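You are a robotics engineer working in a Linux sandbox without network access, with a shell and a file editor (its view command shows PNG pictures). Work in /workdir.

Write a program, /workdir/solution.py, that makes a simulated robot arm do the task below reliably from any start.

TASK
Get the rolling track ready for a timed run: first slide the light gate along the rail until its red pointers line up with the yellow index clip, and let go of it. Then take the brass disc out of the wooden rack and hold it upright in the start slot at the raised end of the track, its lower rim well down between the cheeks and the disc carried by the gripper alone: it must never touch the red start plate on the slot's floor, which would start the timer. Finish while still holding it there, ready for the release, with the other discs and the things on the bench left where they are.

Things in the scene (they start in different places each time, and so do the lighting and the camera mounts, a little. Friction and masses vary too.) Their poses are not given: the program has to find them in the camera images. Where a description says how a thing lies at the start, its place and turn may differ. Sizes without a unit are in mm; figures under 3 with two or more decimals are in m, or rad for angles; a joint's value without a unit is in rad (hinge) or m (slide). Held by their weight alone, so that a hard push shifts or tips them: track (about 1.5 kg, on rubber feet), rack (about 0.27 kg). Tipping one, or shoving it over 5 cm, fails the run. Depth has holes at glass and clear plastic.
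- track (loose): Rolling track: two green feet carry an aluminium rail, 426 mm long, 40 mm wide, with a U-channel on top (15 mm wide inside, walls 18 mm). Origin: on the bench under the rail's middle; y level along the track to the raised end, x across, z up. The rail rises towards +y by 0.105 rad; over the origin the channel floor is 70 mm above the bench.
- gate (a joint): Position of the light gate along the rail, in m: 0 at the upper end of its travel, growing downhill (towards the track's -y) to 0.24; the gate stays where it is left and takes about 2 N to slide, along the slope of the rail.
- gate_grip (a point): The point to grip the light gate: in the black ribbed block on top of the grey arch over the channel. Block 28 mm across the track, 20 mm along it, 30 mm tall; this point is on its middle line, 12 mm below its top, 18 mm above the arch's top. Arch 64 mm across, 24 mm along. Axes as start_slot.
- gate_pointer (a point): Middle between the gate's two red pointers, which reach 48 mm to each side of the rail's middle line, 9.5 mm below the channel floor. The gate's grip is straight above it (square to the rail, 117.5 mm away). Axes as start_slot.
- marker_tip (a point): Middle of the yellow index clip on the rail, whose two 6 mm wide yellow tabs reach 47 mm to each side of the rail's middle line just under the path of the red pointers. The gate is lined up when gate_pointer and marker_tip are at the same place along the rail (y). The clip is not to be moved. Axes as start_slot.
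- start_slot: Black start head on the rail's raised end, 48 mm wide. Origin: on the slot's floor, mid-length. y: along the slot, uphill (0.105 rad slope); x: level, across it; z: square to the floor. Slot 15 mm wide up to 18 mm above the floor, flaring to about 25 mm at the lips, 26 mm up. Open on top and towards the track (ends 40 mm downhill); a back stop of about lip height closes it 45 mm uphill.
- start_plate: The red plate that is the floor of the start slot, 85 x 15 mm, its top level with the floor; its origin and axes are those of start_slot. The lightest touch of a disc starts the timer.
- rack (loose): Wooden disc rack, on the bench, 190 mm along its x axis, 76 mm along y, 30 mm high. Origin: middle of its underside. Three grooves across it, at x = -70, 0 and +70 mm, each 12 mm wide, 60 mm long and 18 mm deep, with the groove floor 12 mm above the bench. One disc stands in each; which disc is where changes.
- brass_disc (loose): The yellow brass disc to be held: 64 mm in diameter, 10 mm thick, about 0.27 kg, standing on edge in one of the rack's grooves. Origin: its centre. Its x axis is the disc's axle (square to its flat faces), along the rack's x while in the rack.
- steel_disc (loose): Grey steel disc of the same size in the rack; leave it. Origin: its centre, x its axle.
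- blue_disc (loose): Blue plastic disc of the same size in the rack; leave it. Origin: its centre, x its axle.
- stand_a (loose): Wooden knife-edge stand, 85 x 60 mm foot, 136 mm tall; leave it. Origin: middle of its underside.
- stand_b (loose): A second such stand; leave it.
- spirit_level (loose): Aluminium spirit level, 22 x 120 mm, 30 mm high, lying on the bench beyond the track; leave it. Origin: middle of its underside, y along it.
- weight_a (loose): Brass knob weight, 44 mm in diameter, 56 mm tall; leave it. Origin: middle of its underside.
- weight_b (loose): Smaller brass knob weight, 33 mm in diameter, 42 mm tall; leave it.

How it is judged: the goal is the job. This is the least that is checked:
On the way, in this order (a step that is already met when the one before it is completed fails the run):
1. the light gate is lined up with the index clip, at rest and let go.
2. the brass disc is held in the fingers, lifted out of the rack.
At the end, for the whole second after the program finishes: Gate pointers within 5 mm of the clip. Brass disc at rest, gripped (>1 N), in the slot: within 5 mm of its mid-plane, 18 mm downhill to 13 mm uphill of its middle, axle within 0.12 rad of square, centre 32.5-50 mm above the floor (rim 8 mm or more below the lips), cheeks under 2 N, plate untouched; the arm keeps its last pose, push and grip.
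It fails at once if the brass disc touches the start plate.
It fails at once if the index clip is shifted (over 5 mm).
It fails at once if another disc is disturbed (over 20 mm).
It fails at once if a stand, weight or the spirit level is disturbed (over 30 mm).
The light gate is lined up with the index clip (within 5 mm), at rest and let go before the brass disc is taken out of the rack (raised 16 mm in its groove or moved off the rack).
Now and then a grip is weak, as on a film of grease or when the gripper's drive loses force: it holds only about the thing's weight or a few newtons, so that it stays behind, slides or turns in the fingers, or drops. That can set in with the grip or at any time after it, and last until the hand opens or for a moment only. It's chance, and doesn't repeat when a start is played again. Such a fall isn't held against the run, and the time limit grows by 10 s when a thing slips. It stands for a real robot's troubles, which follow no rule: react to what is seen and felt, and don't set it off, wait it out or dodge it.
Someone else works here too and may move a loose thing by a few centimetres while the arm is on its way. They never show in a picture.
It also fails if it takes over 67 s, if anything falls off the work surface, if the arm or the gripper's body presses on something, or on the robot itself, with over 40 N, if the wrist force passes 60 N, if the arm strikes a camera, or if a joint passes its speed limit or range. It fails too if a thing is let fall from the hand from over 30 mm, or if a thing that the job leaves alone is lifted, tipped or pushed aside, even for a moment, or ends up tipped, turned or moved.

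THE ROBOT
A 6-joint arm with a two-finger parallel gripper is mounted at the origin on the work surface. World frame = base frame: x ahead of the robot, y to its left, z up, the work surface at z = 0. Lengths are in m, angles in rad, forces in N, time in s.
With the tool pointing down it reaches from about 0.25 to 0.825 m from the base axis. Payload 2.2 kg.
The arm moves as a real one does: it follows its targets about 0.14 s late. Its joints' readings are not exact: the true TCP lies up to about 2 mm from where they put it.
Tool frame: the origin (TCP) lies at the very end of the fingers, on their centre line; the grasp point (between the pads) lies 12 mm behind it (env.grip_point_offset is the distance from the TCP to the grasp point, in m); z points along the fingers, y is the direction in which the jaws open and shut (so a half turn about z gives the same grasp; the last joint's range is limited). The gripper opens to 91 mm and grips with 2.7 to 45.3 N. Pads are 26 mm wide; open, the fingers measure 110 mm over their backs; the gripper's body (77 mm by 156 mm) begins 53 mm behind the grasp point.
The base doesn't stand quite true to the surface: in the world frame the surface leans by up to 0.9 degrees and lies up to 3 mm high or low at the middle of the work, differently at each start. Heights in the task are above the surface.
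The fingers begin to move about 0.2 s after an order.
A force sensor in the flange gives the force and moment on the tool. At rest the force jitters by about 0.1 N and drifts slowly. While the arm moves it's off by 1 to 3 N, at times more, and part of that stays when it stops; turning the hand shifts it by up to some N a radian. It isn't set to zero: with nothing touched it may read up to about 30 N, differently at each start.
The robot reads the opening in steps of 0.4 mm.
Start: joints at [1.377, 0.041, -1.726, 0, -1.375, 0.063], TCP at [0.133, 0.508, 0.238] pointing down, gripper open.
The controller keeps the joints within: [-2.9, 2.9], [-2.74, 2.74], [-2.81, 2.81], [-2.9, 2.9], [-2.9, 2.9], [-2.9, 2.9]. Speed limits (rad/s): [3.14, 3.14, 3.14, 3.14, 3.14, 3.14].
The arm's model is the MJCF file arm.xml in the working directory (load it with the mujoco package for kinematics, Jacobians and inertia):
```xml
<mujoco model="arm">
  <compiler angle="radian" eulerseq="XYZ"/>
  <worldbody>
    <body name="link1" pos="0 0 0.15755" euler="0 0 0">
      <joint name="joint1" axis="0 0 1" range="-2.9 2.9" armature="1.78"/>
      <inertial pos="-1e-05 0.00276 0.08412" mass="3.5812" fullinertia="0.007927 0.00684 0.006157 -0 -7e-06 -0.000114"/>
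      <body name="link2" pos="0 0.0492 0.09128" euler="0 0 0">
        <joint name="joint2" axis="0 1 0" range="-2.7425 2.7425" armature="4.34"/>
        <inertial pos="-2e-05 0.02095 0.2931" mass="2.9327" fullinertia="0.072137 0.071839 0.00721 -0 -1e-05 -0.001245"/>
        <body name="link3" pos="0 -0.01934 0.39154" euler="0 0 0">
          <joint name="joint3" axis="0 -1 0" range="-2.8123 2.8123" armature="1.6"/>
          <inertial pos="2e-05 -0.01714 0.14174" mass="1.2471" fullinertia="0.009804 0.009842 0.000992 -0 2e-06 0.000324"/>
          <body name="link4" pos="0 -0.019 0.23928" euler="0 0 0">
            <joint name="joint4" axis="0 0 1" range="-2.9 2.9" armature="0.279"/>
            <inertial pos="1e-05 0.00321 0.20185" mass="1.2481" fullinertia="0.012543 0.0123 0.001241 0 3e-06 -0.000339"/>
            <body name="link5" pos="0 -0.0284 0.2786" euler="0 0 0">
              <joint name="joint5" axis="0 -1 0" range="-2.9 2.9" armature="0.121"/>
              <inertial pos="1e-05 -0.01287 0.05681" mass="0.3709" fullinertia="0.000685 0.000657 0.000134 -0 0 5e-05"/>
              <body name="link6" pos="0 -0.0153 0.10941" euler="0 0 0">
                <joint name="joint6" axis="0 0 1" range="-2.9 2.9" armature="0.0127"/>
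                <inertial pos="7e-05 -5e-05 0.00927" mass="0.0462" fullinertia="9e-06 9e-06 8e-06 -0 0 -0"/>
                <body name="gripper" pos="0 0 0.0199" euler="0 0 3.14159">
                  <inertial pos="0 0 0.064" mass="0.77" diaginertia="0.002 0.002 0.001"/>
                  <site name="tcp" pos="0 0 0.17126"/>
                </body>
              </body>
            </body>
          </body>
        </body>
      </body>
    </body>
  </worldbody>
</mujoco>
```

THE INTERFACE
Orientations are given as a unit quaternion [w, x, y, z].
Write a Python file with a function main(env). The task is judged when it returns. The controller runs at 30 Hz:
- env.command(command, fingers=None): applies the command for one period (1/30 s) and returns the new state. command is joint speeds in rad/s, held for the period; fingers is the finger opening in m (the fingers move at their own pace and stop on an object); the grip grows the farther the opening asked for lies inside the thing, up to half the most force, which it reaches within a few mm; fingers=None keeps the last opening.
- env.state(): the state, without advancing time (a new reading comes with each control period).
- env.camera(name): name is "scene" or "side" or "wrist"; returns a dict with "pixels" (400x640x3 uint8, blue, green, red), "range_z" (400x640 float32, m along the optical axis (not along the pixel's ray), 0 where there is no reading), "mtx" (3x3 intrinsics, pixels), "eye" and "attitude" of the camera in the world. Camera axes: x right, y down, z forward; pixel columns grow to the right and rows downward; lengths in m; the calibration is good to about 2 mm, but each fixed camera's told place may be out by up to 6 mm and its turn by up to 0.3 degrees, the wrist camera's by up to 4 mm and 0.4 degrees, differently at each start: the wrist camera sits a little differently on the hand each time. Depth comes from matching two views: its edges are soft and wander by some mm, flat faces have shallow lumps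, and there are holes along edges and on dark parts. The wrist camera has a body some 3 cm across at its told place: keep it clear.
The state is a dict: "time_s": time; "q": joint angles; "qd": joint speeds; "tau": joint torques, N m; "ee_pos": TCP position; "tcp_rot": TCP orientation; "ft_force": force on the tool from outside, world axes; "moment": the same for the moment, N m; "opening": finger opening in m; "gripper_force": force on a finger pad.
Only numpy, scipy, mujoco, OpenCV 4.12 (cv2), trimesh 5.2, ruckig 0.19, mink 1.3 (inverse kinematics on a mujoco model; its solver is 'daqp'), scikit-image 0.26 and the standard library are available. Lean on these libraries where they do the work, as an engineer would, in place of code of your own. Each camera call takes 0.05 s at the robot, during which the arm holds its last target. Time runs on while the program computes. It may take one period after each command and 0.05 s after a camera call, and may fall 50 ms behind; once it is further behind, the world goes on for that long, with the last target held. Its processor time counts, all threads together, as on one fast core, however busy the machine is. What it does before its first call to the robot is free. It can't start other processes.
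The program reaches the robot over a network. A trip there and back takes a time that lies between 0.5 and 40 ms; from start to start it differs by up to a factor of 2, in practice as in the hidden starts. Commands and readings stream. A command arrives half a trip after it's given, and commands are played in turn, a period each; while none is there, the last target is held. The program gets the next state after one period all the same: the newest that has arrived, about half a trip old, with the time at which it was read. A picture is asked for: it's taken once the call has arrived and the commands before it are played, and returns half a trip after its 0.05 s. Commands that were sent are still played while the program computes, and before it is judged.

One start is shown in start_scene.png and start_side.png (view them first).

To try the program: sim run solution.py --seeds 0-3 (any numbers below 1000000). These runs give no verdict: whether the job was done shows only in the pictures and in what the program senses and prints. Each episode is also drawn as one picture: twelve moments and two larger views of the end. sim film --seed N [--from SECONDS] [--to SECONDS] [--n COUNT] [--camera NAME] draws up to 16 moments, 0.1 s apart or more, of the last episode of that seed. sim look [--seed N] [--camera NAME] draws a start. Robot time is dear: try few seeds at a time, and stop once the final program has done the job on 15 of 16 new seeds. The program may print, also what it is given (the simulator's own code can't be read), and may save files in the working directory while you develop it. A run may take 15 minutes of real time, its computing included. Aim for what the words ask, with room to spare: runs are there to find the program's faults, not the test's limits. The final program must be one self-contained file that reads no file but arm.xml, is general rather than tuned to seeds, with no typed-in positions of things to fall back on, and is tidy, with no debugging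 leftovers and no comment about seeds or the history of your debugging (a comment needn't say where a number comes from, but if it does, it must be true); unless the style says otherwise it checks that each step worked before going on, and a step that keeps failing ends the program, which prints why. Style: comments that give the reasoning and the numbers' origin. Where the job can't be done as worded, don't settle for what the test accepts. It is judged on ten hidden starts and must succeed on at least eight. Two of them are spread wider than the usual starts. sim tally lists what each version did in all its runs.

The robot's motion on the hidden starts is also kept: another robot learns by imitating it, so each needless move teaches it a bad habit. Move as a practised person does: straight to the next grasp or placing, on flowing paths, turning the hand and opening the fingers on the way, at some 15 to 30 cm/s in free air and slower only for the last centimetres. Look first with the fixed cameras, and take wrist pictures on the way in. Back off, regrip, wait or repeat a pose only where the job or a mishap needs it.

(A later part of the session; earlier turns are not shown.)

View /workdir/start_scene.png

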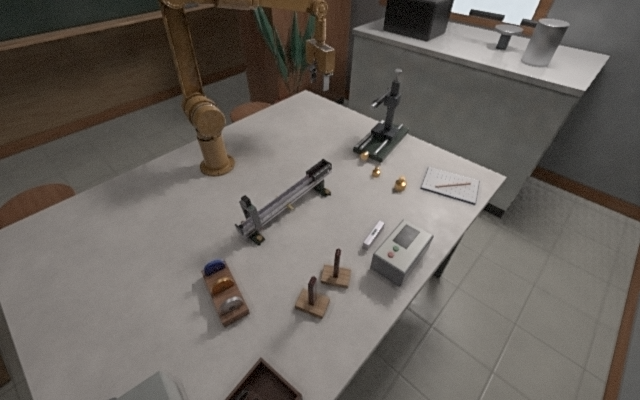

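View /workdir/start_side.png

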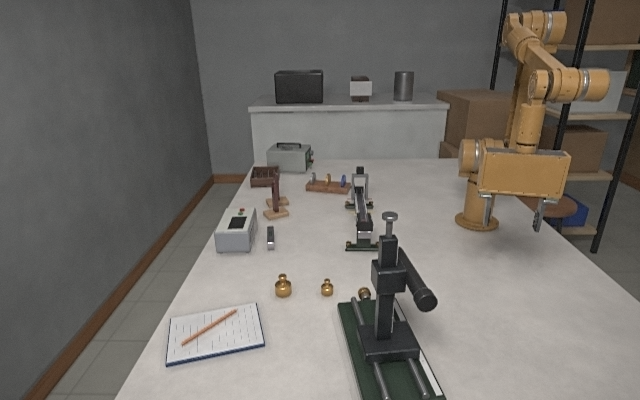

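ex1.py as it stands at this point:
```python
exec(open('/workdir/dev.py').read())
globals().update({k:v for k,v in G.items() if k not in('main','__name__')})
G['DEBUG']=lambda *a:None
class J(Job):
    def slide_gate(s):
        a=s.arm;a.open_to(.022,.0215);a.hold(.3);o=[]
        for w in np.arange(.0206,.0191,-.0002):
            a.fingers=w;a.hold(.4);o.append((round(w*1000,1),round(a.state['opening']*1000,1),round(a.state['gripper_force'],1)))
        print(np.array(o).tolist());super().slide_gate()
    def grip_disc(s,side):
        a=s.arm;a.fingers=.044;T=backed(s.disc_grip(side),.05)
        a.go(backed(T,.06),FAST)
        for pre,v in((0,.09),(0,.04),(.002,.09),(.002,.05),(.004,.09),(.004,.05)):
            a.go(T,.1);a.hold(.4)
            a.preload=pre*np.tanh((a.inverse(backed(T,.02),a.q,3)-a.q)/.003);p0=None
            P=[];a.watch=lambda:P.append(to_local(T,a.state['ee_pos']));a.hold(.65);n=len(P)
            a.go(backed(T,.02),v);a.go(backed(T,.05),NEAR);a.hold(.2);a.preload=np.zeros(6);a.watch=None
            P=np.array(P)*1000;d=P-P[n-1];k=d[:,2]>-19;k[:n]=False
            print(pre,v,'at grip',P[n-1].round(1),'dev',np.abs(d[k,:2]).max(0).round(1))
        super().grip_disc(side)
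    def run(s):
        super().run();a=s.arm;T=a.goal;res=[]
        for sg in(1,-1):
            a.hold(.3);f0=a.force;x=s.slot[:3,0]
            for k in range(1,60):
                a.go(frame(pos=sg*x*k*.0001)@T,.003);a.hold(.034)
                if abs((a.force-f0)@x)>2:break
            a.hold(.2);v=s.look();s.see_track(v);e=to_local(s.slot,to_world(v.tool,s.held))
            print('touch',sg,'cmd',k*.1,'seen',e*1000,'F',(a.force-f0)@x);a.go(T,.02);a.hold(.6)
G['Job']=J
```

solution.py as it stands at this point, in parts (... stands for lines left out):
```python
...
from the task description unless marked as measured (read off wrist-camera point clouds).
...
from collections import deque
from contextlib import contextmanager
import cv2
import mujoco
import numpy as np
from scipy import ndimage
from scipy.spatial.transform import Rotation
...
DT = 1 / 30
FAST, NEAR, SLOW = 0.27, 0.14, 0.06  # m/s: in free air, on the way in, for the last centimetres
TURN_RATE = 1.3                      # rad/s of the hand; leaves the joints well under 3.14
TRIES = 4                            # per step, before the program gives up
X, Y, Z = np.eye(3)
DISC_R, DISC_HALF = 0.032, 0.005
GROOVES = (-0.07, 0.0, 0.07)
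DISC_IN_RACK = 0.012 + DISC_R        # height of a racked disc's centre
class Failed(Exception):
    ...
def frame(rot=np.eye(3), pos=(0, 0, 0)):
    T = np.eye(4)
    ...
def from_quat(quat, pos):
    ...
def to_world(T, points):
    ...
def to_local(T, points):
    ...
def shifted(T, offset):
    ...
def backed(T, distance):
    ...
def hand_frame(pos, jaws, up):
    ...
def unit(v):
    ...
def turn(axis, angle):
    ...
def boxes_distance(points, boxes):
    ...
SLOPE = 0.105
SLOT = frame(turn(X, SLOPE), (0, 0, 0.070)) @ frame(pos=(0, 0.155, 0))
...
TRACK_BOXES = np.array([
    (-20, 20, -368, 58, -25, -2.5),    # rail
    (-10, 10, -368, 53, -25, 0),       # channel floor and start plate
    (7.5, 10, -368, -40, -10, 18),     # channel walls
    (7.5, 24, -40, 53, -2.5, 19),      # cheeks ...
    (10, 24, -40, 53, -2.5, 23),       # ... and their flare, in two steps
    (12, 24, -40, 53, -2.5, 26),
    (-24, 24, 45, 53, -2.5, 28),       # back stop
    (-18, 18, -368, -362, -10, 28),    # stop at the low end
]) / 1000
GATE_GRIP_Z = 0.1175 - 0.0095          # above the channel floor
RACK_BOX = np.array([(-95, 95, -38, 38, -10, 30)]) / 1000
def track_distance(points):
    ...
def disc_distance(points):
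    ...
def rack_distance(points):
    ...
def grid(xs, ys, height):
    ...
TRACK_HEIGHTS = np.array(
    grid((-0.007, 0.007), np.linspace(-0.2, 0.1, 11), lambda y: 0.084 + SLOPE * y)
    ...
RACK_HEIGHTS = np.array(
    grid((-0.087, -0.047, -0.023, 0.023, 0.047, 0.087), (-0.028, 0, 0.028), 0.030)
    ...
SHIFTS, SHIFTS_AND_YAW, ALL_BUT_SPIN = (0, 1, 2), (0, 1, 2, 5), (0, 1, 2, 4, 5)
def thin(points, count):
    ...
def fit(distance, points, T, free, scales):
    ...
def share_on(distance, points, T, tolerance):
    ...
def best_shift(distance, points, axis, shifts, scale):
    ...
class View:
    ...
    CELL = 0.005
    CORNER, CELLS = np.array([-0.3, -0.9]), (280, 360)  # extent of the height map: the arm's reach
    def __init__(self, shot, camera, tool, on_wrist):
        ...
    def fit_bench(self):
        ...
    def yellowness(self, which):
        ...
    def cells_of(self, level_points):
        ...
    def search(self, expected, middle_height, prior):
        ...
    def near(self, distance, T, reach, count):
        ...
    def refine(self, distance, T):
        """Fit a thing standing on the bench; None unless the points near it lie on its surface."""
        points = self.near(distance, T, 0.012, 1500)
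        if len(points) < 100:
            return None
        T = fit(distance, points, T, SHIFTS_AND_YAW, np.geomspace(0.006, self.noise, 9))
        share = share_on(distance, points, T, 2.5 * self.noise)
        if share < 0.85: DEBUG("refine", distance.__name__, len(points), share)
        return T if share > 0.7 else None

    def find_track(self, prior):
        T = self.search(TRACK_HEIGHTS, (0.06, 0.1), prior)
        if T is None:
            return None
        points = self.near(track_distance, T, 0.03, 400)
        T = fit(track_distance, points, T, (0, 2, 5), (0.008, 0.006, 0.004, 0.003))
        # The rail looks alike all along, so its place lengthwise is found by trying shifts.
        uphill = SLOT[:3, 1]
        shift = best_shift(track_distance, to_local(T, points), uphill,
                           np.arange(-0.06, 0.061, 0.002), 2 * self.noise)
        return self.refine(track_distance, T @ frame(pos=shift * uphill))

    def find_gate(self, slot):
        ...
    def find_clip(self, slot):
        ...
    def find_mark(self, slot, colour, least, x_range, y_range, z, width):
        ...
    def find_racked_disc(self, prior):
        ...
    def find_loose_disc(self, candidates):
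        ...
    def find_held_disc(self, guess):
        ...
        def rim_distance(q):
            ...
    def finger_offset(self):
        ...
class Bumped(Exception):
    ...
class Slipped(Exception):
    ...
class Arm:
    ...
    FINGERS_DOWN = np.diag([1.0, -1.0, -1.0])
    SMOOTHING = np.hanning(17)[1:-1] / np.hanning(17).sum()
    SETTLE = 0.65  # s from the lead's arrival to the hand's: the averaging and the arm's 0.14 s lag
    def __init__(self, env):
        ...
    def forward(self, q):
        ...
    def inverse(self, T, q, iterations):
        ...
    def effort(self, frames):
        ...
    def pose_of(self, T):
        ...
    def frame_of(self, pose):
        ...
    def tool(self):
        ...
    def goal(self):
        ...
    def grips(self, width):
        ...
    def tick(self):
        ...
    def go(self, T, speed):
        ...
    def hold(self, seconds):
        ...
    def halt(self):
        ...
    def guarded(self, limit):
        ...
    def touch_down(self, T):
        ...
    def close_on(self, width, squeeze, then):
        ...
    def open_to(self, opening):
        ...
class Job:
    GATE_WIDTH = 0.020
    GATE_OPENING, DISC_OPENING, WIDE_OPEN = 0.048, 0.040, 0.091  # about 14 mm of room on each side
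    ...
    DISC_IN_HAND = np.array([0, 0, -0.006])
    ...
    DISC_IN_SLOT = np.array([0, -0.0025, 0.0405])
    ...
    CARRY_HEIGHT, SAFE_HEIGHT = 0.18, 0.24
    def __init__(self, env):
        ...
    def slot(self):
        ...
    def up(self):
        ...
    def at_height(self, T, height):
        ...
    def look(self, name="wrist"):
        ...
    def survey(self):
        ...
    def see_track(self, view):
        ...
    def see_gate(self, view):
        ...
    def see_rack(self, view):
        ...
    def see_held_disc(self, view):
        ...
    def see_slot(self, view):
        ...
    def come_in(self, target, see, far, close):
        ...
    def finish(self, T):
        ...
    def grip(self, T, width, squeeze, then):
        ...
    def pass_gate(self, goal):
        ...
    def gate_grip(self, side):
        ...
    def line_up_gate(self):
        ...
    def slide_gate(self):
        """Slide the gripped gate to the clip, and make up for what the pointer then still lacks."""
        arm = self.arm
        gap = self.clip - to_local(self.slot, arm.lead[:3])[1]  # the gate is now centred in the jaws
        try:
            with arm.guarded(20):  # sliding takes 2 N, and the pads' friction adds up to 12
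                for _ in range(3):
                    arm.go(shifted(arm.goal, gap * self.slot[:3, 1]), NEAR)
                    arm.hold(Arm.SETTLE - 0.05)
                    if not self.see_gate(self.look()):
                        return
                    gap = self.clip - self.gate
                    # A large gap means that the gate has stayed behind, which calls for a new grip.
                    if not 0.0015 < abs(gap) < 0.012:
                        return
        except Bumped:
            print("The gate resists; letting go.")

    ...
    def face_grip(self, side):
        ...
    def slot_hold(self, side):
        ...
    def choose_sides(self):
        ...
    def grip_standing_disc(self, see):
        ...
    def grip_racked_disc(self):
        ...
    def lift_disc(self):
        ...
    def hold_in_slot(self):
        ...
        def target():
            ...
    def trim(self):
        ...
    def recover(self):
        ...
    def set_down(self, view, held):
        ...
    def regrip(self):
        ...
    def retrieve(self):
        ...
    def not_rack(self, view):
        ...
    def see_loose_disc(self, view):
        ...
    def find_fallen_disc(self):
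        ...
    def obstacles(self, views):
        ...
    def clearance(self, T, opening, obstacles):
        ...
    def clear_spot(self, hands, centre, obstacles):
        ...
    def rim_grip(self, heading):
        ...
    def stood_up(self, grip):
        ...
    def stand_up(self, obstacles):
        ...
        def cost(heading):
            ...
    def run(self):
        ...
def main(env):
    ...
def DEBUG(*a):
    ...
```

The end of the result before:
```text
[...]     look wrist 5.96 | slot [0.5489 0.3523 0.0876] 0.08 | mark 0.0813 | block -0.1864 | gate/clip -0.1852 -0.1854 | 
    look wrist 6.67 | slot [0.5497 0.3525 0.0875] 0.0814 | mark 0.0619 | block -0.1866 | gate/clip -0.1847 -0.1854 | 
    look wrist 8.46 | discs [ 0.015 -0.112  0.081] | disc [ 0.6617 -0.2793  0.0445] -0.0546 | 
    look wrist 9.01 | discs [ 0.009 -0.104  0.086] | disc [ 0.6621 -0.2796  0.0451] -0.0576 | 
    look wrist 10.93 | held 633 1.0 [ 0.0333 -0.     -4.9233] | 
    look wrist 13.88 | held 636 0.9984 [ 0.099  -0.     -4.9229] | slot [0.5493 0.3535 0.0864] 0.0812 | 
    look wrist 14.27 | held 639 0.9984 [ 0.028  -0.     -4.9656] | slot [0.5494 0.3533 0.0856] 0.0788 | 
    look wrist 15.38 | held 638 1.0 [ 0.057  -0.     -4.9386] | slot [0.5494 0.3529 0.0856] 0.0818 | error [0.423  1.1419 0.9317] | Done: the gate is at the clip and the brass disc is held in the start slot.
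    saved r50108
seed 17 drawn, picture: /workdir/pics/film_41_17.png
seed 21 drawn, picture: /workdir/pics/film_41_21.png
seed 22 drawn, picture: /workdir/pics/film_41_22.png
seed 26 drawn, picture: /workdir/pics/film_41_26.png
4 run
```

```bash
cd /workdir; python - <<'E'
s=open('solution.py').read()
a=s.index('        points = self.near(distance, T, 0.012, 1500)');b=s.index('    def find_track')
s=s[:a]+'''        for _ in range(3):
            points = self.near(distance, T, 0.012, 1500)
            if len(points) < 100:
                return None
            T = fit(distance, points, T, SHIFTS_AND_YAW, np.geomspace(0.006, self.noise, 9))
            share = share_on(distance, points, T, 2.5 * self.noise)
            if share > 0.93:  # what a converged fit reaches, unless something else is close by
                break
            DEBUG("refine", distance.__name__, len(points), share)
        return T if share > 0.7 else None

'''+s[b:]
open('solution.py','w').write(s)
E
cat > inj.py <<'E'
"""Test harness: overrides the finger order to provoke slips and drops."""
exec(open('/workdir/dev.py').read())
import json
MODES=json.load(open('/workdir/modes.json'))
class Rec(Rec):
    t0=None;over=False
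    def command(s,c,fingers=None):
        m=MODES.get('%d'%int(s.shots[1][2]['eye'][0]*1e6%1e5));f=fingers;on=False
        if m and s.log:
            st=s.log[-1][0]
            if s.t0 is None and st['opening']<.012 and st['gripper_force']>10: s.t0=st['time_s']
            if s.t0 is not None and not s.over and st['time_s']>s.t0+m[0]:
                if st['time_s']>s.t0+m[0]+m[1] or fingers>.012: s.over=True
                else: f=m[2];on=True
        st=s.env.command(c,f);s.log.append((st,f,np.array(c)))
        if m and len(m)>3 and s.t0 is not None and st['time_s']<s.t0+m[0]+m[1]+.4 and st['opening']<.011 and fingers<.005: st=dict(st,gripper_force=22.6)
        return st
E
echo '{"47586":[1.5,0.3,0.014],"50242":[-0.1,9,0.00999,1],"55055":[2.0,0.3,0.014],"50108":[1.6,0.06,0.0101,1]}' > modes.json
sim run inj.py --seeds 17,21,22,26 2>&1 | grep -v 'gate/clip' | cut -c1-330
```

```text
seed 17: stopped at 23.82 s: the program stopped with an error, or used up its computing time (23.82 s, 0.07 s of it while the program computed)
  peaks (forces smoothed over 0.04 s; joint_speed as a share of its limit): {'wrist_N': 7.36, 'joint_speed': 0.26}
  printed:
    Traceback (most recent call last):
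      File "<string>", line 18, in main
    OSError: [Errno 27] File too large
    
    look side 0.0 | 
    look wrist 8.6 | discs [ 0.038 -0.109  0.079] | disc [ 0.5754 -0.2715  0.0447] 0.1259 | 
    look wrist 9.15 | discs [ 0.025 -0.102  0.083] | disc [ 0.5762 -0.2715  0.0451] 0.1235 | 
    look wrist 11.1 | held 622 1.0 [-0.8253  0.     -4.8059] | 
    look wrist 12.49 | The disc has left the fingers; looking for it.
    
    look scene 13.47 | loose 118 0.4379 [0.5711 0.0593 0.0309] [-0.5466  0.0561  0.8355] 0.0092 | loose 118 0.9887 [0.5677 0.0598 0.0298] [ 0.9979  0.056  -0.0336] -0.0024 | loose 118 0.9887 [0.5677 0.0597 0.0294] [-0.9979 -0.0543  0.0355] -0.0028 | 
    look side 13.47 | 
    look scene 13.92 | loose 111 0.3784 [0.568  0.0874 0.0305] [-0.0536  0.1606  0.9856] 0.0202 | loose 111 0.9129 [0.566  0.0945 0.0341] [ 0.9988 -0.0215  0.0432] 0.0019 | loose 111 0.9159 [0.5663 0.0905 0.0272] [-0.9995  0.0247 -0.0213] -0.0049 | 
    look side 13.92 | 
    look scene 14.35 | loose 65 0.5897 [0.5675 0.1058 0.0386] [-0.1141 -0.6012  0.7909] 0.0151 | loose 65 0.8667 [0.5657 0.1038 0.0403] [0.9899 0.1324 0.0499] 0.0081 | loose 65 0.8974 [0.5636 0.1154 0.0296] [-0.955  -0.291   0.0571] -0.0026 | 
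    look side 14.35 | 
    look scene 14.79 | loose 40 0.825 [0.568  0.1318 0.053 ] [-0.5024 -0.0609  0.8625] 0.0325 | loose 40 0.9083 [0.5724 0.1309 0.0564] [-0.7937 -0.2469  0.556 ] 0.0271 | loose 40 0.85 [0.5641 0.1324 0.0411] [-0.9571 -0.1546  0.2451] 0.0088 | 
    look side 14.79 | 
    look scene 15.22 | loose 44 0.8333 [0.5623 0.1603 0.0494] [-0.3874 -0.0132  0.9218] 0.0324 | loose 44 0.8636 [0.5644 0.1614 0.0464] [-0.734  -0.0472  0.6775] 0.0194 | loose 44 0.8561 [0.563  0.1554 0.0299] [-0.9939 -0.0788  0.0766] -0.0024 | 
    look side 15.22 | 
    look scene 15.67 | loose 46 0.7464 [0.5661 0.1698 0.0476] [0.0534 0.2476 0.9674] 0.0347 | loose 46 0.8478 [0.5635 0.1768 0.0425] [0.9823 0.097  0.1604] 0.0101 | loose 46 0.8696 [0.5652 0.1716 0.027 ] [0.9941 0.0849 0.0671] -0.0053 | 
    look side 15.67 | 
    look scene 16.1 | loose 56 0.7083 [0.5649 0.1805 0.0445] [0.2573 0.2978 0.9193] 0.0273 | loose 56 0.8929 [0.5624 0.1795 0.0419] [0.9699 0.1405 0.1989] 0.0095 | loose 56 0.8988 [0.5642 0.1799 0.03  ] [0.9747 0.1625 0.1537] -0.0024 | 
    look side 16.1 | 
    look scene 16.54 | 
    look side 16.54 | loose 50 0.5067 [0.5572 0.1891 0.0192] [ 0.1002 -0.348   0.9321] 0.003 | loose 50 0.9333 [0.5606 0.1856 0.0248] [-0.9941  0.0972  0.0487] -0.0074 | loose 50 0.9333 [0.5602 0.1853 0.023 ] [ 0.9944 -0.0883 -0.0584] -0.0093 | loose 40 0.7417 [0.5991 0.4208 0.0273] [ 0.6189 -0.0228  0.7851] 0.0035 | loose 40 0.
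    look scene 16.98 | 
    look side 16.98 | loose 44 0.5606 [0.5574 0.1904 0.0301] [0.2565 0.2927 0.9212] 0.013 | loose 44 0.9545 [0.5543 0.1875 0.0269] [0.9813 0.1167 0.153 ] -0.0055 | loose 44 0.8788 [0.557  0.1869 0.0251] [ 0.9939 -0.0905 -0.0625] -0.0071 | loose 31 0.8602 [ 0.7623 -0.0752  0.0092] [-0.1817 -0.1427  0.9729] -0.0031 | loose 31 0.84
    look scene 17.42 | 
    look side 17.42 | loose 41 0.748 [ 0.557  -0.2469  0.0218] [0.0875 0.2838 0.9549] 0.0076 | loose 41 0.748 [ 0.5569 -0.2469  0.0218] [0.0906 0.2817 0.9552] 0.0076 | loose 41 0.4878 [ 0.5542 -0.2533  0.0081] [0.9909 0.0502 0.1252] -0.0243 | loose 39 0.5214 [0.5573 0.1969 0.0265] [0.2955 0.1467 0.944 ] 0.0112 | loose 39 0.9402 
    look wrist 18.32 | loose 93 0.4875 [0.5584 0.1705 0.0538] [ 0.2474 -0.267   0.9314] 0.0375 | loose 93 0.5125 [0.5537 0.1786 0.0531] [ 0.9763 -0.0149  0.2159] 0.0208 | loose 93 0.8315 [0.5596 0.1843 0.032 ] [ 0.9881 -0.0982  0.1186] -0.0003 | 
    look wrist 18.84 | loose 189 0.4462 [0.5538 0.1741 0.0513] [-0.5991 -0.0866  0.796 ] 0.028 | loose 189 0.6155 [0.559  0.1822 0.0494] [-0.9909 -0.0586  0.1208] 0.0171 | loose 189 0.9753 [0.5576 0.1838 0.0315] [ 0.9992  0.0402 -0.0045] -0.0005 | 
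    look wrist 19.43 | loose 500 0.4373 [0.5541 0.1757 0.044 ] [-0.8443 -0.088   0.5286] 0.0142 | loose 500 0.634 [0.559  0.1805 0.042 ] [-0.9965 -0.0624  0.0561] 0.0097 | loose 500 0.978 [0.5584 0.1837 0.0316] [ 0.9988  0.0491 -0.0033] -0.0004 | 
    look wrist 21.38 | held 626 0.9984 [ 0.4777 -0.     -4.6207] | 
    look wrist 22.27 | held 627 0.9952 [ 0.3878 -0.     -4.754 ] | slot [0.6733 0.2067 0.0943] -0.055 | 
    look wrist 22.65 | held 630 0.9984 [ 0.4862 -0.     -4.6227] | slot [0.6734 0.2051 0.0945] -0.0547 | 
    look wrist 23.77 | held 633 0.9889 [ 0.3317 -0.     -4.616 ] | slot [0.6747 0.2059 0.0945] -0.0695 | error [-0.5017 -0.6052  1.2588] | Done: the gate is at the clip and the brass disc is held in the start slot.
    saved r47586
seed 21: stopped at 21.02 s: the program stopped with an error, or used up its computing time (21.02 s, 0.07 s of it while the program computed)
  peaks (forces smoothed over 0.04 s; joint_speed as a share of its limit): {'wrist_N': 12.06, 'joint_speed': 0.24}
  printed:
    Traceback (most recent call last):
      File "<string>", line 18, in main
    OSError: [Errno 27] File too large
    
    look side 0.0 | 
    look wrist 7.99 | discs [ 0.077 -0.007 -0.126] | disc [ 0.6261 -0.1622  0.0478] -2.9402 | 
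    look wrist 8.57 | discs [ 0.077 -0.005 -0.132] | disc [ 0.6258 -0.1623  0.048 ] -2.94 | 
    look wrist 10.49 | held 399 1.0 [-0.0274  0.     18.8789] | 
    look wrist 10.74 | held 123 0.9593 [-1.3711  0.     32.5609] | The grip on the disc is weak; setting it down for a new one.
    
    look wrist 13.17 | The disc has left the fingers; looking for it.
    
    look scene 14.38 | loose 259 0.5804 [ 0.6194 -0.1647  0.0376] [-0.0104  0.0293  0.9995] 0.0316 | loose 259 0.5341 [ 0.6203 -0.1652  0.0415] [ 0.9401 -0.138  -0.3116] 0.0095 | loose 259 0.6911 [ 0.6291 -0.1634  0.0412] [-0.9794  0.0423 -0.1972] 0.0088 | 
    look side 14.38 | loose 30 0.9556 [0.4871 0.6457 0.0274] [0.3562 0.0749 0.9314] 0.011 | loose 30 0.9444 [0.4849 0.6451 0.0286] [0.5522 0.1132 0.826 ] 0.0064 | loose 30 0.9889 [0.4886 0.6431 0.0156] [0.9521 0.1464 0.2686] -0.0165 | loose 26 0.5897 [ 0.7646 -0.1152  0.0254] [-0.1796  0.0131  0.9836] 0.0147 | loose 26 0.6538 [ 
    look scene 14.82 | loose 241 0.556 [ 0.6188 -0.1633  0.0375] [-0.0334  0.0522  0.9981] 0.0305 | loose 241 0.4882 [ 0.6235 -0.1635  0.0403] [-0.6697  0.3099  0.6748] 0.0133 | loose 241 0.7303 [ 0.6285 -0.1621  0.0421] [-0.9813  0.0246 -0.1911] 0.0098 | 
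    look side 14.82 | loose 28 0.9524 [0.4569 0.53   0.0334] [-0.2218 -0.054   0.9736] 0.0212 | loose 28 0.9643 [0.4577 0.5295 0.0338] [-0.3544 -0.0495  0.9338] 0.0177 | loose 28 0.8095 [0.4546 0.5254 0.0112] [ 0.9696 -0.2446  0.0088] -0.0208 | 
    look scene 15.25 | loose 253 0.5402 [ 0.618  -0.1647  0.0387] [-0.0698  0.0247  0.9973] 0.0313 | loose 253 0.6364 [ 0.6262 -0.1645  0.0412] [-0.9926  0.0229  0.1188] 0.0088 | loose 253 0.6838 [ 0.6248 -0.1661  0.0432] [-0.9712 -0.1816 -0.154 ] 0.0108 | 
    look side 15.25 | loose 32 0.7812 [ 0.8687 -0.3629  0.0275] [0.0447 0.5151 0.856 ] 0.0066 | loose 32 0.8229 [ 0.8657 -0.3655  0.0275] [0.3035 0.9055 0.2966] -0.0046 | loose 32 0.8229 [ 0.8605 -0.361   0.0156] [0.3059 0.9521 0.0011] -0.0164 | loose 27 0.9259 [0.4873 0.6495 0.0255] [0.4099 0.1007 0.9066] 0.0074 | loose 27 0.95
    look scene 15.69 | loose 236 0.541 [ 0.62   -0.164   0.0376] [-0.0512  0.0539  0.9972] 0.0302 | loose 236 0.7274 [ 0.6241 -0.1657  0.041 ] [0.9843 0.1428 0.1041] 0.0087 | loose 236 0.7232 [ 0.6245 -0.1643  0.0412] [-0.9741 -0.1789 -0.138 ] 0.0088 | 
    look side 15.69 | loose 54 0.4136 [0.0292 0.031  0.0306] [-0.1837 -0.0847  0.9793] 0.0193 | loose 54 0.8395 [0.0238 0.0347 0.0398] [0.6522 0.7566 0.0467] 0.0076 | loose 54 0.8395 [0.0242 0.0344 0.04  ] [0.6512 0.7577 0.0442] 0.0078 | loose 34 0.9608 [0.4853 0.6649 0.0261] [0.2511 0.1223 0.9602] 0.0124 | loose 34 0.9412 [0.48
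    look scene 16.12 | loose 200 0.5183 [ 0.6253 -0.1628  0.0395] [-0.0469  0.0988  0.994 ] 0.031 | loose 200 0.8067 [ 0.6243 -0.1637  0.0419] [0.9783 0.1688 0.1201] 0.0095 | loose 200 0.8067 [ 0.6243 -0.1637  0.042 ] [-0.9786 -0.1686 -0.1183] 0.0096 | 
    look side 16.12 | 
    look scene 16.56 | loose 217 0.4808 [ 0.6143 -0.1649  0.0411] [-0.0784  0.0639  0.9949] 0.0329 | loose 217 0.6098 [ 0.6222 -0.1641  0.0405] [-0.9433 -0.1017  0.3158] 0.0086 | loose 217 0.7327 [ 0.6237 -0.164   0.0413] [-0.9706 -0.204  -0.1275] 0.0089 | loose 33 0.5556 [ 0.7705 -0.2012  0.0409] [-0.1786  0.4261  0.8869] 0.021
    look side 16.56 | 
    look scene 17.0 | loose 228 0.5336 [ 0.6185 -0.1647  0.039 ] [-0.0369  0.0365  0.9987] 0.0323 | loose 228 0.7164 [ 0.624  -0.1633  0.0405] [0.9668 0.2166 0.1355] 0.0081 | loose 228 0.7178 [ 0.6239 -0.163   0.0405] [-0.9657 -0.2216 -0.1352] 0.0081 | 
    look side 17.0 | 
    look scene 17.43 | loose 231 0.5339 [ 0.623  -0.1621  0.0393] [0.0375 0.0668 0.9971] 0.0318 | loose 231 0.7706 [ 0.6255 -0.1654  0.0418] [0.9743 0.1435 0.1735] 0.0094 | loose 231 0.7706 [ 0.6255 -0.1653  0.0418] [-0.9742 -0.1452 -0.1726] 0.0094 | 
    look side 17.43 | 
    look scene 17.87 | loose 226 0.5192 [ 0.6211 -0.1638  0.0384] [-0.0612  0.0239  0.9978] 0.0313 | loose 226 0.7286 [ 0.6242 -0.1663  0.0419] [0.9719 0.1804 0.1513] 0.0095 | loose 226 0.7301 [ 0.6244 -0.1666  0.042 ] [-0.9683 -0.1899 -0.1624] 0.0096 | 
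    look side 17.87 | 
    look scene 18.3 | loose 226 0.4838 [ 0.6172 -0.1647  0.04  ] [-0.1441 -0.0039  0.9896] 0.0305 | loose 226 0.6755 [ 0.6265 -0.1631  0.0428] [-0.9976 -0.0205  0.0656] 0.0105 | loose 226 0.7596 [ 0.6249 -0.1658  0.0427] [-0.9742 -0.1579 -0.1611] 0.0103 | loose 26 0.5641 [ 0.7752 -0.2028  0.049 ] [0.1337 0.2341 0.963 ] 0.0356 | 
    look side 18.3 | 
    look scene 18.74 | loose 218 0.5428 [ 0.6194 -0.1627  0.0396] [-0.1032  0.1269  0.9865] 0.0294 | loose 218 0.6988 [ 0.6279 -0.1625  0.0433] [-0.9998 -0.0104  0.0197] 0.0112 | loose 218 0.7339 [ 0.6234 -0.1639  0.0425] [-0.9641 -0.2278 -0.1366] 0.0102 | 
    look side 18.74 | 
    look scene 19.18 | loose 230 0.5232 [ 0.6242 -0.1613  0.0388] [0.0948 0.0271 0.9951] 0.0307 | loose 230 0.7449 [ 0.6239 -0.1645  0.042 ] [0.9527 0.2384 0.1883] 0.0097 | loose 230 0.7435 [ 0.624  -0.1646  0.042 ] [-0.9529 -0.2385 -0.1875] 0.0096 | loose 29 0.5402 [ 0.7671 -0.197   0.0312] [0.0739 0.2596 0.9629] 0.0177 | loose
    look side 19.18 | 
    look scene 19.61 | loose 211 0.5024 [ 0.618  -0.1658  0.0396] [-0.0461  0.0035  0.9989] 0.0332 | loose 211 0.7615 [ 0.6249 -0.1637  0.0399] [0.9783 0.1733 0.1131] 0.0075 | loose 211 0.7615 [ 0.6249 -0.1636  0.0399] [-0.9778 -0.1759 -0.1135] 0.0075 | 
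    look side 19.61 | 
    look scene 20.05 | loose 228 0.5263 [ 0.6213 -0.1622  0.0396] [0.0104 0.118  0.993 ] 0.0309 | loose 228 0.5263 [ 0.6218 -0.1626  0.0411] [-0.0785  0.2778  0.9574] 0.027 | loose 228 0.7237 [ 0.6247 -0.162   0.0407] [-0.946  -0.2666 -0.1842] 0.0084 | 
    look side 20.05 | 
    look scene 20.48 | loose 237 0.5654 [ 0.6217 -0.1631  0.039 ] [0.0959 0.0134 0.9953] 0.031 | loose 237 0.7426 [ 0.6243 -0.1664  0.0406] [0.9627 0.1933 0.1892] 0.0082 | loose 237 0.7539 [ 0.6294 -0.1641  0.0419] [-0.984   0.0655 -0.1654] 0.0095 | loose 32 0.5417 [ 0.7566 -0.1993  0.0314] [-0.244   0.2196  0.9446] 0.0161 | loo
    look side 20.48 | 
    look scene 20.92 | loose 215 0.4915 [ 0.6197 -0.1644  0.04  ] [-0.0169 -0.0321  0.9993] 0.0338 | loose 215 0.7535 [ 0.625  -0.1652  0.041 ] [0.9713 0.1917 0.141 ] 0.0086 | loose 215 0.7504 [ 0.6248 -0.164   0.0409] [-0.9701 -0.1978 -0.1409] 0.0085 | loose 28 0.5952 [ 0.7733 -0.2005  0.0374] [-0.0806  0.4117  0.9078] 0.0195 |
    look side 20.92 | Stopped: the fallen disc is nowhere to be seen at rest.
    saved r50242
seed 22: stopped at 29.51 s: the program stopped with an error, or used up its computing time (29.51 s, 0.07 s of it while the program computed)
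  peaks (forces smoothed over 0.04 s; joint_speed as a share of its limit): {'wrist_N': 14.03, 'joint_speed': 0.5}
  printed:
    Traceback (most recent call last):
      File "<string>", line 18, in main
    OSError: [Errno 27] File too large
    
    look side 0.0 | 
    look wrist 8.43 | discs [ 0.076 -0.131  0.027] | disc [ 0.6129 -0.2014  0.0424] -2.517 | 
    look wrist 8.98 | discs [ 0.079 -0.129  0.01 ] | disc [ 0.6126 -0.2012  0.0428] -2.5215 | 
    look wrist 10.93 | held 642 0.9969 [-0.5332  0.     -4.9833] | 
    look wrist 12.82 | The disc has left the fingers; looking for it.
    
    look scene 13.81 | loose 32 0.5312 [0.6111 0.119  0.0875] [0.0284 0.0867 0.9958] 0.0796 | loose 32 0.9479 [0.608  0.1188 0.0912] [ 0.9966 -0.0824  0.0086] 0.0591 | loose 32 0.9375 [0.6083 0.1189 0.082 ] [-0.9998  0.0134 -0.0115] 0.0499 | 
    look side 13.81 | 
    look scene 14.25 | loose 32 0.5104 [0.6101 0.1171 0.0885] [0.0827 0.1269 0.9885] 0.0788 | loose 32 0.9271 [0.6082 0.1194 0.0874] [0.9856 0.1499 0.0785] 0.0551 | loose 32 0.9375 [0.609  0.1165 0.0802] [0.976  0.2074 0.0657] 0.0479 | 
    look side 14.25 | 
    look scene 14.68 | loose 29 0.5517 [0.6105 0.1192 0.084 ] [-0.1814  0.2553  0.9497] 0.0692 | loose 29 0.954 [0.6062 0.1193 0.0886] [0.9918 0.124  0.0305] 0.0565 | loose 29 0.954 [0.6067 0.118  0.0782] [0.9889 0.1484 0.0058] 0.0462 | 
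    look side 14.68 | 
    look scene 15.12 | loose 38 0.5175 [0.6098 0.1201 0.0875] [-0.0287  0.352   0.9356] 0.0715 | loose 38 0.9035 [0.6074 0.1185 0.0903] [ 0.9682  0.2503 -0.0032] 0.0583 | loose 38 0.9211 [0.6105 0.119  0.0806] [0.8282 0.5524 0.094 ] 0.0482 | 
    look side 15.12 | 
    look scene 15.56 | loose 28 0.5476 [0.6122 0.1175 0.0906] [0.056  0.0908 0.9943] 0.0823 | loose 28 0.9405 [0.6104 0.1206 0.094 ] [ 0.5867 -0.7999 -0.1262] 0.0616 | loose 28 0.869 [0.6121 0.1181 0.0856] [-0.5592  0.8242 -0.0892] 0.0532 | 
    look side 15.56 | 
    look scene 16.0 | loose 34 0.5 [0.6111 0.1194 0.0833] [-0.1692 -0.1209  0.9781] 0.0718 | loose 34 0.9412 [0.6078 0.1192 0.0888] [ 0.9994  0.0194 -0.0272] 0.0567 | loose 34 0.8431 [0.6097 0.1194 0.0824] [-0.8519 -0.5205 -0.0569] 0.0502 | 
    look side 16.0 | 
    look scene 16.43 | 
    look side 16.43 | loose 35 0.9714 [ 0.7626 -0.0568  0.0175] [-0.2062 -0.0649  0.9763] 0.0057 | loose 35 0.9714 [ 0.7632 -0.0574  0.0176] [-0.2023 -0.0656  0.9771] 0.0059 | loose 35 0.4762 [ 0.7709 -0.0492  0.0021] [-0.2342  0.9514  0.1998] -0.0303 | 
    look scene 16.88 | loose 37 0.6036 [0.6104 0.1194 0.087 ] [-0.1799  0.4042  0.8968] 0.0683 | loose 37 0.964 [0.6076 0.1223 0.0847] [0.996  0.0826 0.0353] 0.0525 | loose 37 0.955 [0.608  0.1188 0.0826] [0.9964 0.0776 0.0348] 0.0505 | 
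    look side 16.88 | 
    look scene 17.31 | loose 36 0.5185 [0.61   0.1177 0.0891] [-0.2594  0.4782  0.8391] 0.0675 | loose 36 0.9259 [0.6076 0.1209 0.0887] [-0.1798 -0.9643 -0.1946] 0.0564 | loose 36 0.8981 [0.609  0.1197 0.0885] [0.608  0.7855 0.1151] 0.0561 | 
    look side 17.31 | 
    look wrist 18.35 | loose 69 0.8019 [0.5857 0.1507 0.0053] [-0.084  -0.0457  0.9954] -0.0028 | loose 69 0.4396 [0.5874 0.146  0.0127] [-0.5734  0.5255  0.6285] -0.0154 | loose 69 0.4106 [0.5892 0.1475 0.0334] [ 0.9194 -0.3132 -0.2381] 0.0012 | 
    look scene 18.87 | loose 38 0.4561 [0.6094 0.1197 0.0865] [0.0135 0.1644 0.9863] 0.0763 | loose 38 0.9386 [0.6066 0.124  0.0835] [0.9827 0.1849 0.0063] 0.0515 | loose 38 0.9386 [0.6075 0.1195 0.0798] [ 0.9748  0.2228 -0.0098] 0.0478 | 
    look side 18.87 | 
    look scene 19.31 | loose 32 0.5521 [0.6111 0.1185 0.0895] [0.0936 0.4354 0.8954] 0.0707 | loose 32 0.8958 [0.6071 0.1197 0.0931] [ 0.948  -0.3069 -0.0839] 0.0608 | loose 32 0.9271 [0.61   0.1168 0.0828] [0.9888 0.0547 0.1392] 0.0504 | 
    look side 19.31 | 
    look scene 19.74 | 
    look side 19.74 | loose 129 0.9974 [0.5791 0.1747 0.0036] [0.0378 0.0157 0.9992] -0.0027 | loose 129 0.9974 [0.5791 0.1747 0.0036] [0.0378 0.0157 0.9992] -0.0027 | loose 129 0.478 [ 0.5851  0.1743 -0.0097] [ 0.8787 -0.3301  0.3449] -0.0415 | 
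    look scene 20.18 | loose 34 0.5588 [0.6102 0.119  0.0888] [0.1256 0.4004 0.9077] 0.0709 | loose 34 0.9608 [0.6075 0.118  0.0926] [0.9905 0.1372 0.0006] 0.0606 | loose 34 0.9118 [0.6097 0.119  0.0821] [-0.9324 -0.3403 -0.1218] 0.0497 | 
    look side 20.18 | 
    look scene 20.62 | loose 33 0.4343 [0.6102 0.1201 0.0865] [0.0782 0.1105 0.9908] 0.0772 | loose 33 0.9293 [0.6063 0.1218 0.0848] [0.9726 0.2285 0.0422] 0.0526 | loose 33 0.9293 [0.6072 0.118  0.0828] [0.9772 0.211  0.0224] 0.0507 | 
    look side 20.62 | 
    look scene 21.06 | loose 38 0.5439 [0.6101 0.121  0.0828] [-0.0696  0.1663  0.9836] 0.0721 | loose 38 0.9474 [0.6067 0.1209 0.0902] [ 0.9783  0.2044 -0.0349] 0.0581 | loose 38 0.9211 [0.6073 0.1231 0.0814] [-0.9293 -0.3649 -0.0581] 0.0492 | 
    look side 21.06 | 
    look wrist 22.06 | 
    look scene 22.48 | 
    look side 22.48 | 
    look scene 22.92 | loose 35 0.7333 [ 0.7404 -0.2218  0.0289] [-0.3363 -0.2699  0.9023] 0.0106 | loose 35 0.8381 [ 0.7425 -0.22    0.0315] [-0.1705 -0.9844  0.0434] -0.0007 | loose 35 0.7905 [ 0.7407 -0.2202  0.0358] [-0.1405 -0.9887  0.0521] 0.0036 | 
    look side 22.92 | 
    look scene 23.36 | 
    look side 23.36 | loose 30 0.9333 [ 0.7415 -0.2035  0.0137] [-0.0524  0.0942  0.9942] 0.0053 | loose 30 0.9333 [ 0.7426 -0.2035  0.0137] [-0.0515  0.1024  0.9934] 0.0051 | loose 30 0.7 [ 0.7399 -0.208  -0.0019] [ 0.9259 -0.3521 -0.137 ] -0.0342 | 
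    look scene 23.79 | 
    look side 23.79 | 
    look scene 25.13 | loose 37 0.4955 [0.6102 0.1185 0.0841] [ 0.0991 -0.0435  0.9941] 0.0757 | loose 37 0.973 [0.6074 0.119  0.092 ] [0.9999 0.0062 0.0099] 0.06 | loose 37 0.982 [0.6078 0.1167 0.0844] [-0.9985 -0.0515 -0.0173] 0.0523 | 
    look side 25.13 | 
    look scene 25.57 | 
    look side 25.57 | loose 47 0.9716 [ 0.7596 -0.0481  0.0173] [-0.1378  0.0068  0.9904] 0.008 | loose 47 0.9574 [ 0.7653 -0.0478  0.018 ] [-0.1474  0.0484  0.9879] 0.0081 | loose 47 0.6241 [ 0.7545 -0.0607 -0.0041] [ 0.9493  0.2702 -0.1607] -0.0364 | loose 34 0.8725 [ 0.7471 -0.2035  0.013 ] [ 0.0288 -0.0062  0.9996] 0.0071 | 
    look scene 26.01 | loose 36 0.5278 [0.6117 0.1195 0.091 ] [0.037  0.0639 0.9973] 0.0837 | loose 36 0.9074 [0.6084 0.1222 0.0898] [ 0.999   0.0084 -0.0444] 0.0576 | loose 36 0.9352 [0.612  0.1166 0.0835] [-0.9546 -0.2664 -0.1336] 0.0511 | 
    look side 26.01 | 
    look scene 26.44 | loose 38 0.4211 [0.6103 0.1183 0.0878] [0.0007 0.2202 0.9755] 0.0759 | loose 38 0.9474 [0.6082 0.1177 0.0929] [0.9958 0.0915 0.0057] 0.0609 | loose 38 0.9298 [0.6086 0.118  0.0856] [-0.98   -0.198  -0.0209] 0.0535 | 
    look side 26.44 | 
    look scene 26.88 | loose 33 0.4949 [0.611  0.1207 0.0879] [0.1001 0.2693 0.9578] 0.0739 | loose 33 0.899 [0.6067 0.1207 0.091 ] [ 0.994   0.1071 -0.0237] 0.0588 | loose 33 0.899 [0.6106 0.1167 0.0863] [0.9636 0.2289 0.1381] 0.0539 | 
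    look side 26.88 | 
    look wrist 27.89 | 
    look scene 28.31 | 
    look side 28.31 | loose 34 0.9314 [ 0.7643 -0.0562  0.0163] [-0.2738 -0.079   0.9585] 0.0024 | loose 34 0.9314 [ 0.7651 -0.0565  0.0165] [-0.2852 -0.0783  0.9553] 0.0023 | loose 34 0.6078 [ 0.753  -0.0636 -0.0062] [ 0.8922  0.3693 -0.26  ] -0.0384 | 
    look scene 28.74 | loose 36 0.537 [0.6108 0.1181 0.0874] [-0.1238  0.4277  0.8954] 0.0687 | loose 36 0.9259 [0.6079 0.1224 0.0886] [ 0.9997  0.0191 -0.0146] 0.0565 | loose 36 0.9444 [0.6074 0.1228 0.0853] [-0.993  -0.117   0.0169] 0.0532 | 
    look side 28.74 | 
    look scene 29.18 | loose 37 0.4865 [0.6096 0.1208 0.0851] [-0.2275  0.2268  0.947 ] 0.0701 | loose 37 0.9099 [0.6054 0.1212 0.0885] [ 0.952   0.2985 -0.0684] 0.0562 | loose 37 0.8829 [0.6074 0.1211 0.0837] [ 0.8623  0.506  -0.0206] 0.0516 | 
    look side 29.18 | 
    look wrist 29.45 | Stopped: the fallen disc cannot be stood up and gripped.
    saved r55055
seed 26: ran (16.73 s, 0.07 s of it while the program computed)
  peaks (forces smoothed over 0.04 s; joint_speed as a share of its limit): {'wrist_N': 9.93, 'joint_speed': 0.23}
  printed:
    
    look side 0.0 | 
    look wrist 8.46 | discs [ 0.015 -0.112  0.081] | disc [ 0.6617 -0.2793  0.0445] -0.0546 | 
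    look wrist 9.01 | discs [ 0.009 -0.104  0.086] | disc [ 0.6621 -0.2796  0.0451] -0.0576 | 
    look wrist 10.93 | held 633 1.0 [ 0.0333 -0.     -4.9233] | 
    look wrist 13.88 | held 636 0.9984 [ 0.099  -0.     -4.9229] | slot [0.5493 0.3535 0.0864] 0.0812 | 
    look wrist 14.27 | held 639 0.9984 [ 0.028  -0.     -4.9656] | slot [0.5494 0.3533 0.0856] 0.0788 | 
    look wrist 15.38 | held 638 1.0 [ 0.057  -0.     -4.9386] | slot [0.5494 0.3529 0.0856] 0.0818 | error [0.423  1.1419 0.9317] | Done: the gate is at the clip and the brass disc is held in the start slot.
    saved r50108
seed 17 drawn, picture: /workdir/pics/film_45_17.png
seed 21 drawn, picture: /workdir/pics/film_45_21.png
seed 22 drawn, picture: /workdir/pics/film_45_22.png
seed 26 drawn, picture: /workdir/pics/film_45_26.png
4 run
```

View /workdir/pics/film_45_22.png

View /workdir/pics/film_45_17.png

```bash
cd /workdir; ls -la d | grep ' r'; df -h . | tail -1
```

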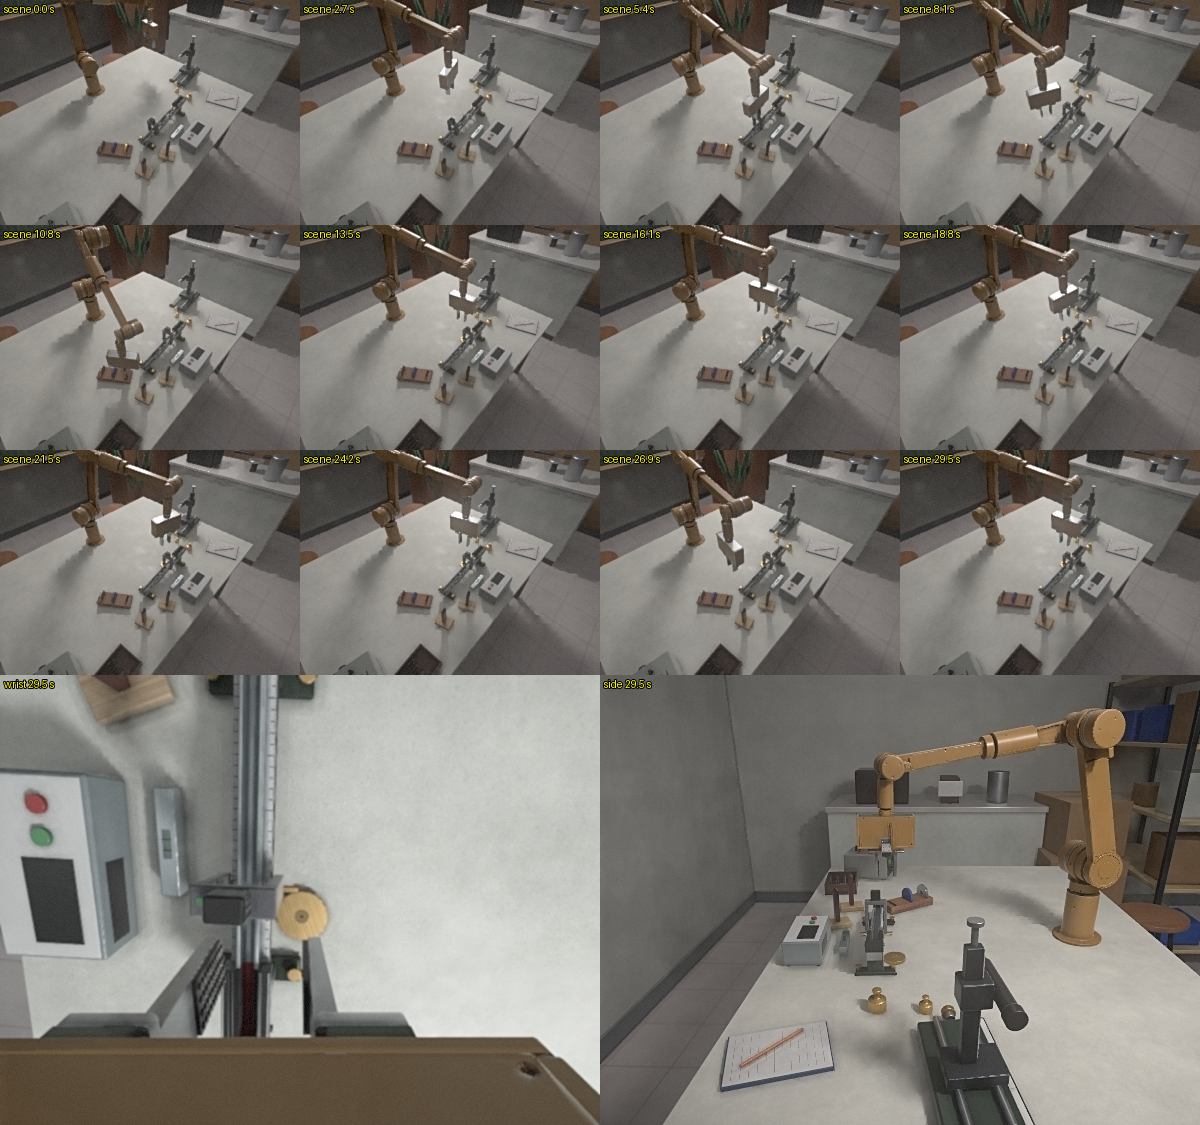

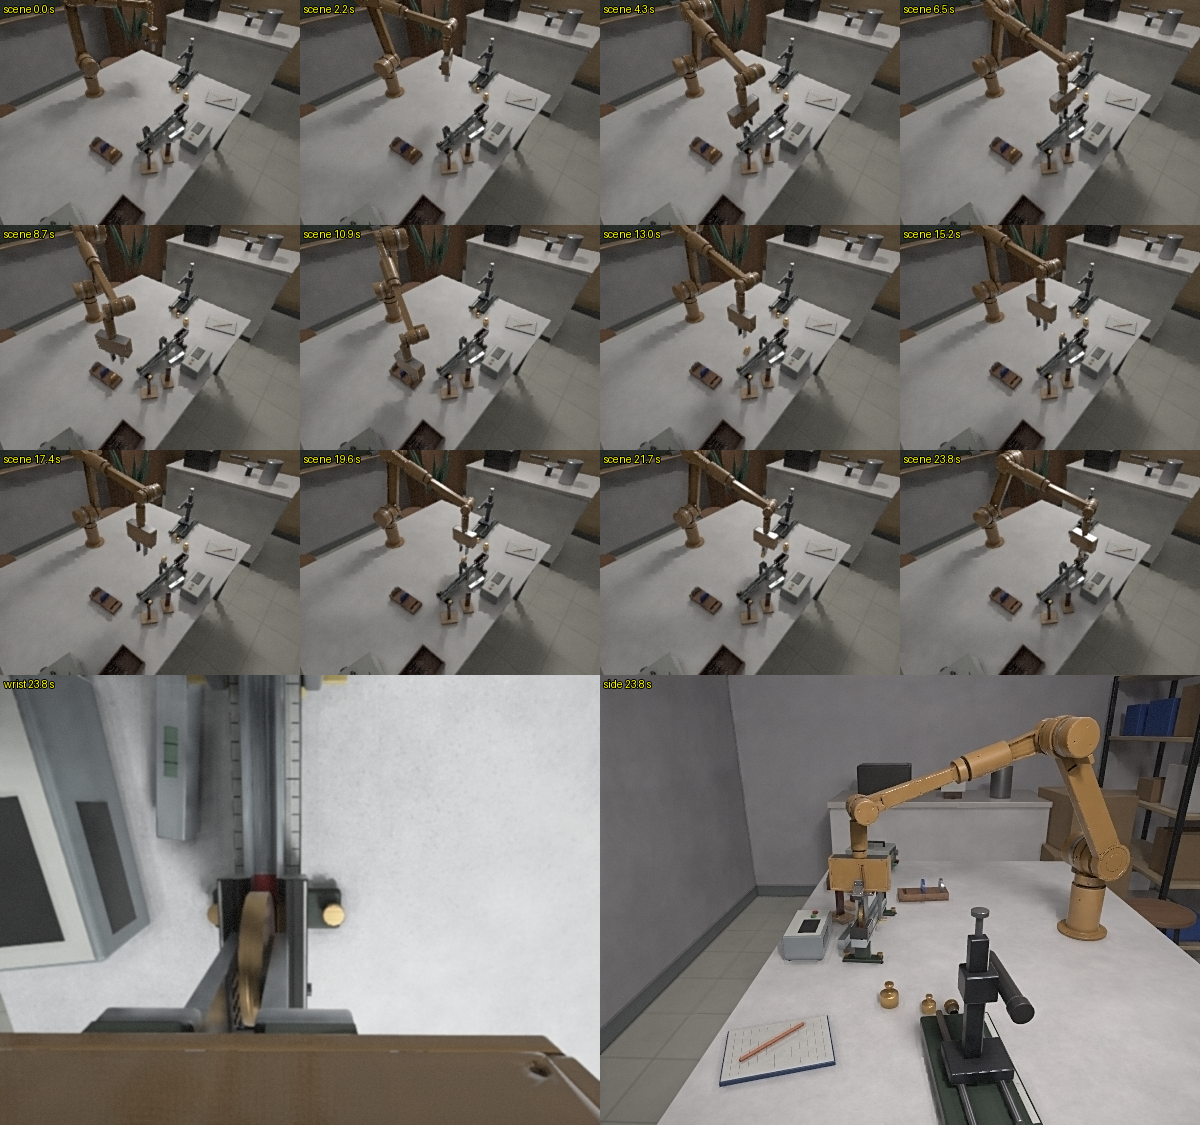

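```text
-rw-r--r-- 1 agent agent 21760369 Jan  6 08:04 r37723.pkl
-rw-r--r-- 1 agent agent 67108864 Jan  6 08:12 r47586.pkl
-rw-r--r-- 1 agent agent 23564699 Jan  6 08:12 r50108.pkl
-rw-r--r-- 1 agent agent 67108864 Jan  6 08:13 r50242.pkl
-rw-r--r-- 1 agent agent 31301033 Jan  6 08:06 r51005.pkl
-rw-r--r-- 1 agent agent 16640666 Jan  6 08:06 r53947.pkl
-rw-r--r-- 1 agent agent 67108864 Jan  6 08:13 r55055.pkl
/dev/vda        252G  3.0G   79G   4% /
```

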